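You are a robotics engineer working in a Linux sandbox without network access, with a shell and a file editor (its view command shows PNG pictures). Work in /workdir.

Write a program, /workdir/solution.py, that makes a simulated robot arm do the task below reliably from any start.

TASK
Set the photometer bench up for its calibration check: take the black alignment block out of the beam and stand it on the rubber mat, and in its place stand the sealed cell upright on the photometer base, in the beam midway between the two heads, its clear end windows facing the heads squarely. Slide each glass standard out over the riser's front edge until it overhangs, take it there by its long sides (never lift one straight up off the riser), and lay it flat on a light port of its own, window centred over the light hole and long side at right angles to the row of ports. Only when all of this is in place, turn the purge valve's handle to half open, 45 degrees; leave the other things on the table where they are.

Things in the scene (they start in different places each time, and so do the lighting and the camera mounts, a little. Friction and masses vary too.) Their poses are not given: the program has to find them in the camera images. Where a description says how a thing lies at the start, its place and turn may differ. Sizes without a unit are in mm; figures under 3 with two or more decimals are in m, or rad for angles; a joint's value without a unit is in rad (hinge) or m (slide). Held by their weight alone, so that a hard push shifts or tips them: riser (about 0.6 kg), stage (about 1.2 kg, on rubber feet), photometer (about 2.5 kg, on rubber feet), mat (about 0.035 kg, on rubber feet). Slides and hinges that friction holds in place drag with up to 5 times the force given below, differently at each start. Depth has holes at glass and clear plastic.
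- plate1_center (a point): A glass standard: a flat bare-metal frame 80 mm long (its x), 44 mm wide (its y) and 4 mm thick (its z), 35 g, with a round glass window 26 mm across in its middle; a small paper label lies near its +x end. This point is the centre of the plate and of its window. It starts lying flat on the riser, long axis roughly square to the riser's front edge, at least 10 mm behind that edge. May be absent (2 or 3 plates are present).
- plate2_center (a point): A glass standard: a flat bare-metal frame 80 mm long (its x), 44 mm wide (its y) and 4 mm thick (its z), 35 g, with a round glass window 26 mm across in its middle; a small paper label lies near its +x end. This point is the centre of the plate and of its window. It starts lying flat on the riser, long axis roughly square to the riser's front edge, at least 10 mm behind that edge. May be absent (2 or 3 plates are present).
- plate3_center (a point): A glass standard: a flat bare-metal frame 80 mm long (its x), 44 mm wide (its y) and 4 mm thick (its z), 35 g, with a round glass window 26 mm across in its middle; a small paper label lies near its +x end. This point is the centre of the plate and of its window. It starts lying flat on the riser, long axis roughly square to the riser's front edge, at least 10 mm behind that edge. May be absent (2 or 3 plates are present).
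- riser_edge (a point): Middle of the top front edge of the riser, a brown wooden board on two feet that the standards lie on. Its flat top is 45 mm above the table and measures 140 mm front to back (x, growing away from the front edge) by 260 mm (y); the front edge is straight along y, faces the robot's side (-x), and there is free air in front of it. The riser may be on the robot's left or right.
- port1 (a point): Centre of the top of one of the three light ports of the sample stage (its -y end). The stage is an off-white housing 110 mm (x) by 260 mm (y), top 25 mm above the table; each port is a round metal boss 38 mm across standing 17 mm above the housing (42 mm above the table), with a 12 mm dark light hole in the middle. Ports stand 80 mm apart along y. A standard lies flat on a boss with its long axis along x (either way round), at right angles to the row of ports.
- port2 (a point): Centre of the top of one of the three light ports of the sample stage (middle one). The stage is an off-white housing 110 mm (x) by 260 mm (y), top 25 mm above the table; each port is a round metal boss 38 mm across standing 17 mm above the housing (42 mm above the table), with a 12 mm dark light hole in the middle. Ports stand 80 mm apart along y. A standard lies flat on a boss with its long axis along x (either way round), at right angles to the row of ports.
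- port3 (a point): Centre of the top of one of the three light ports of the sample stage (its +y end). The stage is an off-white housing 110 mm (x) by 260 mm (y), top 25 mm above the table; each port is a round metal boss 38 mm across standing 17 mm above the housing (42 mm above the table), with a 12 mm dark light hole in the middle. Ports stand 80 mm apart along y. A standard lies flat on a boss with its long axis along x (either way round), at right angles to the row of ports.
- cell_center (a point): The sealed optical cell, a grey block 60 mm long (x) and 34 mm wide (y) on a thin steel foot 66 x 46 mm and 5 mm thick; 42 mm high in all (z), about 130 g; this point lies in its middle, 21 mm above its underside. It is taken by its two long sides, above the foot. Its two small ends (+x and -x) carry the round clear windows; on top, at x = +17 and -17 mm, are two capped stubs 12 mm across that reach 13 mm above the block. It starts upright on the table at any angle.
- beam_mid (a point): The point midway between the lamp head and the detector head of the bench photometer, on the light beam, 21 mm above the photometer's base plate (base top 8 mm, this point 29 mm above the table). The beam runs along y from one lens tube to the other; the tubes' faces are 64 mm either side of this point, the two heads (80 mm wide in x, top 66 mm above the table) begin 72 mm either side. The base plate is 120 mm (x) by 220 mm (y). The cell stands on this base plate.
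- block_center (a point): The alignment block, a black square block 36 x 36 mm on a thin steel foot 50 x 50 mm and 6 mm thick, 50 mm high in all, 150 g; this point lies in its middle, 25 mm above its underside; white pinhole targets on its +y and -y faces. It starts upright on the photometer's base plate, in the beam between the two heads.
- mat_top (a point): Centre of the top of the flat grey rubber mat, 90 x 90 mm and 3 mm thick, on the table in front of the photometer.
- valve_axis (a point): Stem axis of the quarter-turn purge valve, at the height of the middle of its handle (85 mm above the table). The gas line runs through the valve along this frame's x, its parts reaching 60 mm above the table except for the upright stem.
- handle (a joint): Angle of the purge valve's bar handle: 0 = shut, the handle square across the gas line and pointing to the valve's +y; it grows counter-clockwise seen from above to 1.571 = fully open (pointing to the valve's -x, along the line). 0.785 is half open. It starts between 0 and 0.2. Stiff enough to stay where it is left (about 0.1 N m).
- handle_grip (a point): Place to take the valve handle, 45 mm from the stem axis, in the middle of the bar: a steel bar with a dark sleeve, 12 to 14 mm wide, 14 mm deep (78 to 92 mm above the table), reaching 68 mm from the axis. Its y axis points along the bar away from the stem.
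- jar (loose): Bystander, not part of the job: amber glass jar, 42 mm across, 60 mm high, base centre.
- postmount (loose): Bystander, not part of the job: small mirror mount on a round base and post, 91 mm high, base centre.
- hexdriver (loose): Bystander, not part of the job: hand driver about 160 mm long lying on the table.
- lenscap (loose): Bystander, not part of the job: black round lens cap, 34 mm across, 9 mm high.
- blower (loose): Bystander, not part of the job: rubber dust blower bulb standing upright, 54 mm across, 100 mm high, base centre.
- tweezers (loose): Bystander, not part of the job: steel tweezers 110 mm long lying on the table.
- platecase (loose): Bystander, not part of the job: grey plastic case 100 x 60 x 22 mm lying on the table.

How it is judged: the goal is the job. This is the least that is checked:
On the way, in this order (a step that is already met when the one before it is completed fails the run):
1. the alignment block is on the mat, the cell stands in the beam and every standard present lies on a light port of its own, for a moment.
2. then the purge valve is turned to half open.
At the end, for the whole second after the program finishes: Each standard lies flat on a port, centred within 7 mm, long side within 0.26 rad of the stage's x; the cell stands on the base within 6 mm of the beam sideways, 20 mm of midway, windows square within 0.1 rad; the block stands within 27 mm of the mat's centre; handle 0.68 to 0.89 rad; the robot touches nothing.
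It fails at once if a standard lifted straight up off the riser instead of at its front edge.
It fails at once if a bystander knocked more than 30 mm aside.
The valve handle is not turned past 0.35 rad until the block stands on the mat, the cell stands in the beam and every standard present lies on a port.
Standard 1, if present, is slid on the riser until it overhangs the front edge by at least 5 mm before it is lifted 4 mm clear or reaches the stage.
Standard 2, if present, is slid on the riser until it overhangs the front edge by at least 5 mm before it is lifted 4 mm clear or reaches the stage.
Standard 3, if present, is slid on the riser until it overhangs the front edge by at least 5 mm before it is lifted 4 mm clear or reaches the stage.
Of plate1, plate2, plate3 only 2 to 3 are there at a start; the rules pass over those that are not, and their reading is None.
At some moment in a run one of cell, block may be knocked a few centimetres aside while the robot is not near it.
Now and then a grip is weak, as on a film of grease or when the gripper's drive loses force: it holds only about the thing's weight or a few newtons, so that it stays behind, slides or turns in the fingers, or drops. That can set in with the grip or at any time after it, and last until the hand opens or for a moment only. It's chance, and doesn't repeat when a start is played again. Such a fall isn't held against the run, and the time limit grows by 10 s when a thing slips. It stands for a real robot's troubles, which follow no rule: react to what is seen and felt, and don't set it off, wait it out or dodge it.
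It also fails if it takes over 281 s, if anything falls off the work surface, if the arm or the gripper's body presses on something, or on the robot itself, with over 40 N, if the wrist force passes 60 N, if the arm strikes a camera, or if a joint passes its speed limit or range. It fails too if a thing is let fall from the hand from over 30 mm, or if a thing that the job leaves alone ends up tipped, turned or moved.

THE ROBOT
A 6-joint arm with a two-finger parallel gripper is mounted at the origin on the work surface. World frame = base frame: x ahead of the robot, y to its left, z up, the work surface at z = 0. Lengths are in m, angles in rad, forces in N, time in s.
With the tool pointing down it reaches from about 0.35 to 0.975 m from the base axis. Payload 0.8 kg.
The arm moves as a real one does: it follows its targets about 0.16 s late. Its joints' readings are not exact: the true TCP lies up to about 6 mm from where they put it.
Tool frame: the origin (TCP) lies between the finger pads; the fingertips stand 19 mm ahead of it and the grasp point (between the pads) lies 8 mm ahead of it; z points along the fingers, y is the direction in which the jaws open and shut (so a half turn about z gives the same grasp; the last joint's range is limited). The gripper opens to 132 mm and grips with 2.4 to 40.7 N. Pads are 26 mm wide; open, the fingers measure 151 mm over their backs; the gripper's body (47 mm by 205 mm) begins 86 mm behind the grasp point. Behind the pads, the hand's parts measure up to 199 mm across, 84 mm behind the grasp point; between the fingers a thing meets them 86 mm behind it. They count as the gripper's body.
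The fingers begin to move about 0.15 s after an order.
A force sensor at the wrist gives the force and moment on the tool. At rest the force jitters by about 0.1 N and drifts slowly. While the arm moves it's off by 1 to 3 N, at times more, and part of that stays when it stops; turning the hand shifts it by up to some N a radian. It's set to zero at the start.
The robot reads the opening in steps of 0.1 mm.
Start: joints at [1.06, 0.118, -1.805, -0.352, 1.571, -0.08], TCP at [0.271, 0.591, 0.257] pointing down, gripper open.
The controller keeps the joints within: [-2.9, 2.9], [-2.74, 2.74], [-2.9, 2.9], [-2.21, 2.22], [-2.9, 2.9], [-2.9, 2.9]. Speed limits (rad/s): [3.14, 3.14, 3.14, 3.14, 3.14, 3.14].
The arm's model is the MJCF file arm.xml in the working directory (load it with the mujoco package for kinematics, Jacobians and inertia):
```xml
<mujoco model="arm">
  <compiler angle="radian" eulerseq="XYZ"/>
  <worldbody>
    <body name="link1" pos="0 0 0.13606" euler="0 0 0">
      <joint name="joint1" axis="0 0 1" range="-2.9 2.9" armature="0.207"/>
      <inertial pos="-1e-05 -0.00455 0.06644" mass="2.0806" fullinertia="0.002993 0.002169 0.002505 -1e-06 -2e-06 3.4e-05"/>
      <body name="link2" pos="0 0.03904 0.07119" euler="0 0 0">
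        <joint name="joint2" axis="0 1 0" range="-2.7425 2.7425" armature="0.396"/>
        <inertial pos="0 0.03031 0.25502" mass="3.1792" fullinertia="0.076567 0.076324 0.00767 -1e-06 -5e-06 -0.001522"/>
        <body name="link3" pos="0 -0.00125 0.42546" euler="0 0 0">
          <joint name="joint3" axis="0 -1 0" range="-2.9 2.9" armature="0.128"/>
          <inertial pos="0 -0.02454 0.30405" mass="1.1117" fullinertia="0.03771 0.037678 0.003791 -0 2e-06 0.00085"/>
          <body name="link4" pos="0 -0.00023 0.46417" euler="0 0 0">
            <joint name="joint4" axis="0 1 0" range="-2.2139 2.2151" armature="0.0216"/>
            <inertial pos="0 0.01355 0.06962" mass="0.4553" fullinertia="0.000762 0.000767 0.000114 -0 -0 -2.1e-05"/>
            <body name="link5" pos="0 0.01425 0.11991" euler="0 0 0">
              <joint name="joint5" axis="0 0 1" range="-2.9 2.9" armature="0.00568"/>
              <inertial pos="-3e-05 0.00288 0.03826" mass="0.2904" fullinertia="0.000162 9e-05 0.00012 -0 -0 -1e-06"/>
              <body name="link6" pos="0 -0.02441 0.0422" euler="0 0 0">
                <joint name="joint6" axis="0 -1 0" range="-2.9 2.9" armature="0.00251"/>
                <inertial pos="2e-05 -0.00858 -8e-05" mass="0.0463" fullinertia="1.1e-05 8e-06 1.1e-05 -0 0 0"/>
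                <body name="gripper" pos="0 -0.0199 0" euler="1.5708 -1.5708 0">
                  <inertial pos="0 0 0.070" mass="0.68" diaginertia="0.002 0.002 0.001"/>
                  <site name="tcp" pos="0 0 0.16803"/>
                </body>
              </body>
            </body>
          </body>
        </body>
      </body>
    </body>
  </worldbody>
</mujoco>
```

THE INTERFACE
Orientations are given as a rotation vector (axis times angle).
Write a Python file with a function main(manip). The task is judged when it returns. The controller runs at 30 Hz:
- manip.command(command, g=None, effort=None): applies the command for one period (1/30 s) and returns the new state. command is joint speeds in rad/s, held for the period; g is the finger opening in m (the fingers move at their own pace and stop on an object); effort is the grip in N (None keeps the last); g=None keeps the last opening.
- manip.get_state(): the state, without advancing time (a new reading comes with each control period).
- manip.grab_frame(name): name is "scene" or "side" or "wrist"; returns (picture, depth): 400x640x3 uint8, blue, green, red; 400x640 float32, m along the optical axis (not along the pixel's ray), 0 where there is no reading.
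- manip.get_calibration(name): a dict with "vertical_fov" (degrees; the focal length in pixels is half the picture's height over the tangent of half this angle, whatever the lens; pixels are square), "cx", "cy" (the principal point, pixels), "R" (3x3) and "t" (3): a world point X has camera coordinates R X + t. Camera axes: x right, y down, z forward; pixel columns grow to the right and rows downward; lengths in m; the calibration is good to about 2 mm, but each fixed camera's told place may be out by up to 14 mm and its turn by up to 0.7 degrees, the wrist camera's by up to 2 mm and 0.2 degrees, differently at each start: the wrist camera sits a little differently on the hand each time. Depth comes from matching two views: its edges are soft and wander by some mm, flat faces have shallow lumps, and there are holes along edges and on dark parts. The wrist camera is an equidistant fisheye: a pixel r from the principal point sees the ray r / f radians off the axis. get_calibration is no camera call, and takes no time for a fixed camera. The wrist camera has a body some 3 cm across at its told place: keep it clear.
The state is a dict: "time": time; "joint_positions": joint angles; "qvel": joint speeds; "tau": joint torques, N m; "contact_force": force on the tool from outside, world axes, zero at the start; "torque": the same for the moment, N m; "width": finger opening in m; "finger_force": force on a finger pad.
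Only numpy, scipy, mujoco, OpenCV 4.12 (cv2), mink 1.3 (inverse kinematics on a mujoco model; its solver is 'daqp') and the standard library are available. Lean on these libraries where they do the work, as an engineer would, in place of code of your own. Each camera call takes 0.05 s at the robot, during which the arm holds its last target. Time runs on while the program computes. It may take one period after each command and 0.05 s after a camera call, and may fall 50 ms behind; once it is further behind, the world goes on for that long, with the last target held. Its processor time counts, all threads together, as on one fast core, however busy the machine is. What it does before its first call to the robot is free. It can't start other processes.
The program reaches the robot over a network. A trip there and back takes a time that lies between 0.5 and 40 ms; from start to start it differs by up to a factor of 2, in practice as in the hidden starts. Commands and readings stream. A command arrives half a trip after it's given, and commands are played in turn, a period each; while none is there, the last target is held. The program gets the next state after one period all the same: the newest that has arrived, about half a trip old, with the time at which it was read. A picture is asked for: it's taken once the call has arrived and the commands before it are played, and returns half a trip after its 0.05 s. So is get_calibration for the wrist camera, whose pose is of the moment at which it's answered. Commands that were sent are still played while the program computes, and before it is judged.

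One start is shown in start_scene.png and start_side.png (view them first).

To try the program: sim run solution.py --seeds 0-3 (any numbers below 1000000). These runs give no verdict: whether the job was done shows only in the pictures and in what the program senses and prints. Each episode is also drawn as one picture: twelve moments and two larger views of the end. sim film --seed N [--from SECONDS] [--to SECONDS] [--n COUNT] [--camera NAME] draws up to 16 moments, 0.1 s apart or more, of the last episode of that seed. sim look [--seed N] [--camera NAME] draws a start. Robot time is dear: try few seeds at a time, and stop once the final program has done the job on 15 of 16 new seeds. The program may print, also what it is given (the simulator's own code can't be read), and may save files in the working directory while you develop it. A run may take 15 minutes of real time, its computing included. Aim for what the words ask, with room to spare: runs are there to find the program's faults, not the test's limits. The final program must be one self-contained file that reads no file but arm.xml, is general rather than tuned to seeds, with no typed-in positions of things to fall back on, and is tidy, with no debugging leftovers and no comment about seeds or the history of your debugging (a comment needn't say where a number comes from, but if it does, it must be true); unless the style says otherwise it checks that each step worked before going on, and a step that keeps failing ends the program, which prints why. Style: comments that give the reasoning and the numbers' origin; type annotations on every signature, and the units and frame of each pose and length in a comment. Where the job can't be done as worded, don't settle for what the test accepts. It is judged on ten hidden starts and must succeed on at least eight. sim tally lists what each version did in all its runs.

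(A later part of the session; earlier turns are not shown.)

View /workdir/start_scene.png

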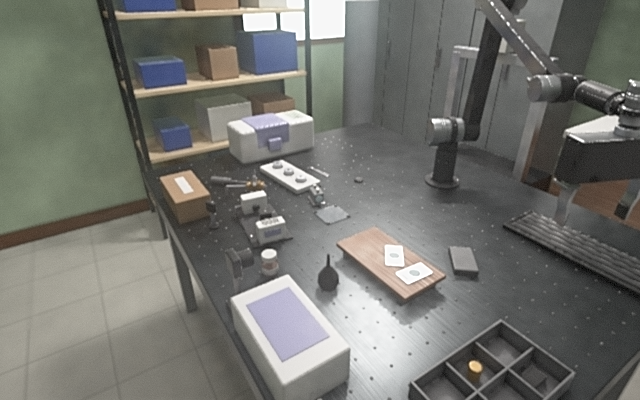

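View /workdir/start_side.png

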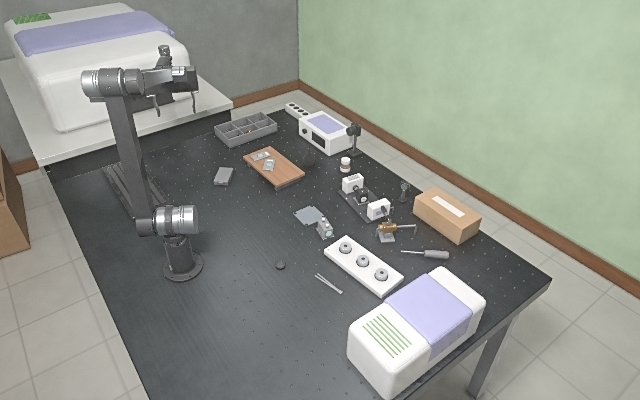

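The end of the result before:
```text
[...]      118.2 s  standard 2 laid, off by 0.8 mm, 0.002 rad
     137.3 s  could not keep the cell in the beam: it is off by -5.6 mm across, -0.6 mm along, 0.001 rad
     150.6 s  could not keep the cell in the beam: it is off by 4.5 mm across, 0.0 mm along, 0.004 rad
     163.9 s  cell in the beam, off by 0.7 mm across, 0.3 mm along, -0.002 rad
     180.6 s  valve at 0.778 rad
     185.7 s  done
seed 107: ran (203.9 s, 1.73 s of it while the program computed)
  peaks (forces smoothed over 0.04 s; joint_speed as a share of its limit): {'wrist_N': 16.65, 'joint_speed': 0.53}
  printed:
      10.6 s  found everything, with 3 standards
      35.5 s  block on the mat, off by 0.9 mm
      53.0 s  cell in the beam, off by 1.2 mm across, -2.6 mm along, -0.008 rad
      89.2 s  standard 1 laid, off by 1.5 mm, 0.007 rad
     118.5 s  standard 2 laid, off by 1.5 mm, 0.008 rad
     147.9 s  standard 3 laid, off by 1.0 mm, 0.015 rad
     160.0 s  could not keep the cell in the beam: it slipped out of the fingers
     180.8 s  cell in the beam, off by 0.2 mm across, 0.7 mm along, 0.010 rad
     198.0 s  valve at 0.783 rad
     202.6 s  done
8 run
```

```bash
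cd /workdir; sim film --seed 106 --from 121 --to 137 --n 16 --camera wrist; ls -t pics | head -12; sim tally
```

```text
picture: /workdir/pics/part_2_106.png
part_2_106.png
film_45_107.png
film_45_106.png
film_45_105.png
film_45_104.png
film_45_103.png
film_45_102.png
film_45_101.png
film_45_100.png
film_37_19.png
film_37_18.png
film_35_8.png
versions 1-5: 18 runs
version 6, dev/run.py: 3 runs, on seeds 4-6; peak wrist force 3 N, highest fall 0 mm, largest shift of a thing to be left alone 0 mm
version 7, dev/run.py: 3 runs, on seeds 4-6; peak wrist force 15 N, highest fall 0 mm, largest shift of a thing to be left alone 0 mm
version 8, dev/run.py: 4 runs, on seeds 6-8,10; peak wrist force 17 N, highest fall 1 mm, largest shift of a thing to be left alone 0 mm
version 9, dev/inj_b.py: 1 runs, on seeds 16; peak wrist force 9 N, highest fall 0 mm, largest shift of a thing to be left alone 0 mm
version 10, dev/inj_a.py: 1 runs, on seeds 15; peak wrist force 10 N, highest fall 14 mm, largest shift of a thing to be left alone 0 mm
version 11, dev/inj_a.py: 1 runs, on seeds 15; peak wrist force 12 N, highest fall 0 mm, largest shift of a thing to be left alone 0 mm
version 12, dev/inj_b.py: 1 runs, on seeds 16; peak wrist force 17 N, highest fall 15 mm, largest shift of a thing to be left alone 0 mm
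version 13, dev/inj_b.py: 1 runs, on seeds 17; peak wrist force 16 N, highest fall 87 mm, largest shift of a thing to be left alone 0 mm
version 14, dev/inj_a.py: 1 runs, on seeds 15; peak wrist force 14 N, highest fall 92 mm, largest shift of a thing to be left alone 5 mm
version 15, dev/inj_c.py: 1 runs, on seeds 8; peak wrist force 15 N, highest fall 2 mm, largest shift of a thing to be left alone 0 mm
version 16, dev/inj_a.py: 2 runs, on seeds 18-19; peak wrist force 12 N, highest fall 68 mm, largest shift of a thing to be left alone 9 mm
version 17, solution.py as it stands: 8 runs, on seeds 100-107; peak wrist force 17 N, highest fall 1 mm, largest shift of a thing to be left alone 0 mm
```

View /workdir/pics/part_2_106.png

View /workdir/pics/film_45_107.png

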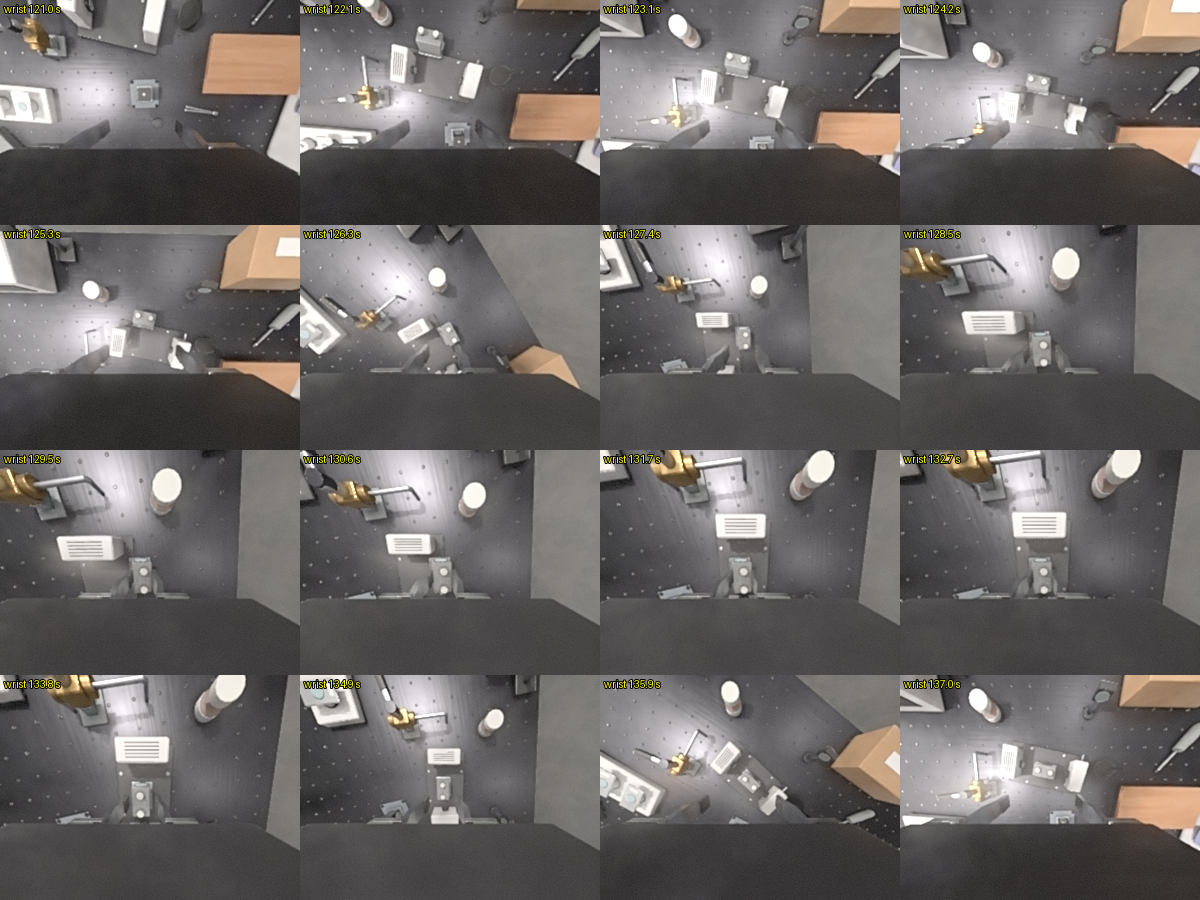

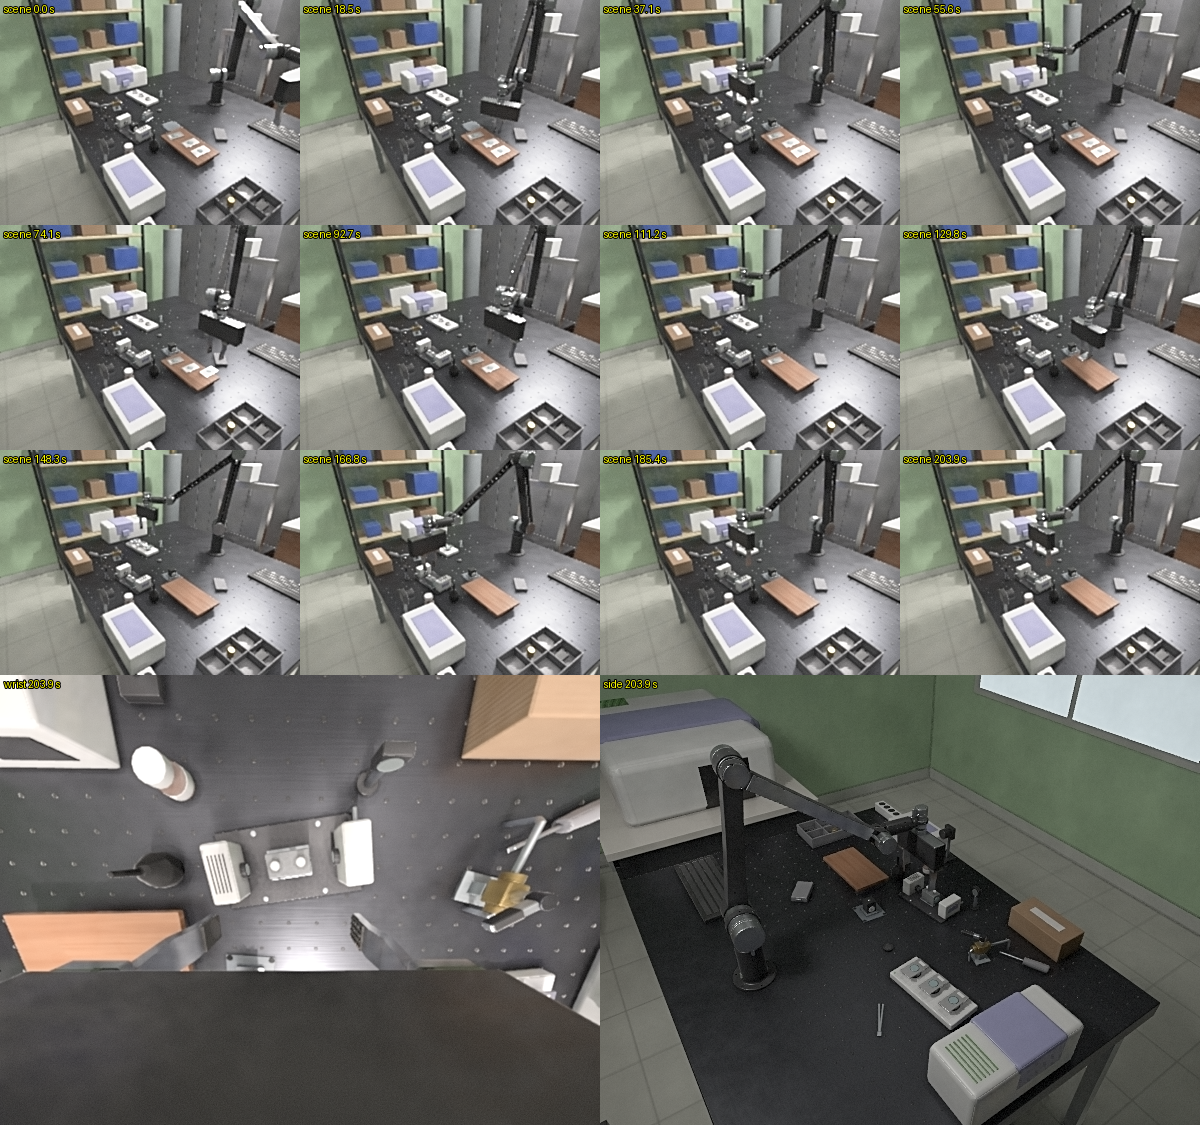

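```bash
cd /workdir; sim run solution.py --seeds 108-115 | grep -v drawn; sim tally | tail -1
```

```text
seed 108: ran (193.73 s, 1.89 s of it while the program computed)
  peaks (forces smoothed over 0.04 s; joint_speed as a share of its limit): {'wrist_N': 14.04, 'joint_speed': 0.6}
  printed:
      10.6 s  found everything, with 3 standards
      34.3 s  block on the mat, off by 0.7 mm
      52.5 s  cell in the beam, off by 1.8 mm across, 1.4 mm along, 0.005 rad
      88.8 s  standard 1 laid, off by 1.5 mm, 0.018 rad
     118.1 s  standard 2 laid, off by 1.4 mm, 0.015 rad
     148.7 s  standard 3 laid, off by 1.1 mm, 0.019 rad
     171.0 s  cell in the beam, off by 0.2 mm across, 0.9 mm along, -0.007 rad
     188.3 s  valve at 0.788 rad
     192.4 s  done
seed 109: ran (169.21 s, 1.76 s of it while the program computed)
  peaks (forces smoothed over 0.04 s; joint_speed as a share of its limit): {'wrist_N': 12.27, 'joint_speed': 0.58}
  printed:
      10.6 s  found everything, with 3 standards
      36.9 s  block on the mat, off by 0.6 mm
      55.0 s  cell in the beam, off by 1.5 mm across, -2.3 mm along, 0.012 rad
      89.0 s  standard 1 laid, off by 1.4 mm, 0.002 rad
     118.2 s  standard 2 laid, off by 0.5 mm, 0.012 rad
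     145.9 s  standard 3 laid, off by 0.7 mm, 0.003 rad
     163.0 s  valve at 0.786 rad
     167.9 s  done
seed 110: ran (138.76 s, 1.55 s of it while the program computed)
  peaks (forces smoothed over 0.04 s; joint_speed as a share of its limit): {'wrist_N': 14.2, 'joint_speed': 0.67}
  printed:
      10.6 s  found everything, with 2 standards
      35.1 s  block on the mat, off by 1.8 mm
      54.0 s  cell in the beam, off by 2.3 mm across, 0.1 mm along, -0.003 rad
      85.8 s  standard 1 laid, off by 1.3 mm, 0.001 rad
     114.4 s  standard 2 laid, off by 2.2 mm, 0.002 rad
     133.1 s  valve at 0.782 rad
     137.5 s  done
seed 111: ran (175.32 s, 1.7 s of it while the program computed)
  peaks (forces smoothed over 0.04 s; joint_speed as a share of its limit): {'wrist_N': 11.59, 'joint_speed': 0.6}
  printed:
      10.6 s  found everything, with 3 standards
      35.2 s  block on the mat, off by 0.6 mm
      56.4 s  cell in the beam, off by 0.6 mm across, 0.4 mm along, 0.008 rad
      92.5 s  standard 1 laid, off by 2.1 mm, 0.023 rad
     122.6 s  standard 2 laid, off by 1.5 mm, 0.011 rad
     152.5 s  standard 3 laid, off by 1.5 mm, 0.016 rad
     169.7 s  valve at 0.788 rad
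     174.0 s  done
seed 112: ran (114.28 s, 1.37 s of it while the program computed)
  peaks (forces smoothed over 0.04 s; joint_speed as a share of its limit): {'wrist_N': 11.45, 'joint_speed': 0.5}
  printed:
      10.6 s  found everything, with 2 standards
      35.6 s  block on the mat, off by 0.7 mm
      45.0 s  could not stand the cell in the beam: it slipped out of the fingers
      62.5 s  could not stand the cell in the beam: the upright cell is not to be seen
      78.9 s  could not stand the cell in the beam: the upright cell is not to be seen
      95.5 s  could not stand the cell in the beam: the upright cell is not to be seen
     112.1 s  could not stand the cell in the beam: the upright cell is not to be seen
     113.0 s  stopped: could not stand the cell in the beam in 5 tries: the upright cell is not to be seen
seed 113: ran (139.52 s, 1.2 s of it while the program computed)
  peaks (forces smoothed over 0.04 s; joint_speed as a share of its limit): {'wrist_N': 12.6, 'joint_speed': 0.61}
  printed:
      10.6 s  found everything, with 2 standards
      34.9 s  block on the mat, off by 0.8 mm
      53.7 s  cell in the beam, off by 1.4 mm across, -1.0 mm along, -0.006 rad
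      86.9 s  standard 1 laid, off by 1.1 mm, 0.004 rad
     115.5 s  standard 2 laid, off by 0.3 mm, 0.006 rad
     133.7 s  valve at 0.801 rad
     138.2 s  done
seed 114: ran (176.32 s, 1.38 s of it while the program computed)
  peaks (forces smoothed over 0.04 s; joint_speed as a share of its limit): {'wrist_N': 13.85, 'joint_speed': 0.59}
  printed:
      10.6 s  found everything, with 3 standards
      34.6 s  block on the mat, off by 0.9 mm
      54.6 s  cell in the beam, off by 1.0 mm across, -0.1 mm along, 0.005 rad
      91.0 s  standard 1 laid, off by 0.8 mm, 0.007 rad
     120.7 s  standard 2 laid, off by 0.9 mm, 0.004 rad
     153.8 s  standard 3 laid, off by 0.7 mm, 0.003 rad
     170.3 s  valve at 0.795 rad
     175.0 s  done
seed 115: ran (146.49 s, 1.27 s of it while the program computed)
  peaks (forces smoothed over 0.04 s; joint_speed as a share of its limit): {'wrist_N': 14.26, 'joint_speed': 0.62}
  printed:
      10.6 s  found everything, with 2 standards
      37.2 s  block on the mat, off by 1.1 mm
      56.9 s  cell in the beam, off by 1.6 mm across, 0.8 mm along, -0.002 rad
      90.3 s  standard 1 laid, off by 0.8 mm, 0.013 rad
     121.9 s  standard 2 laid, off by 0.9 mm, 0.013 rad
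     140.2 s  valve at 0.794 rad
     145.2 s  done
8 run
version 17, solution.py as it stands: 16 runs, on seeds 100-115; peak wrist force 17 N, highest fall 129 mm, largest shift of a thing to be left alone 19 mm
```

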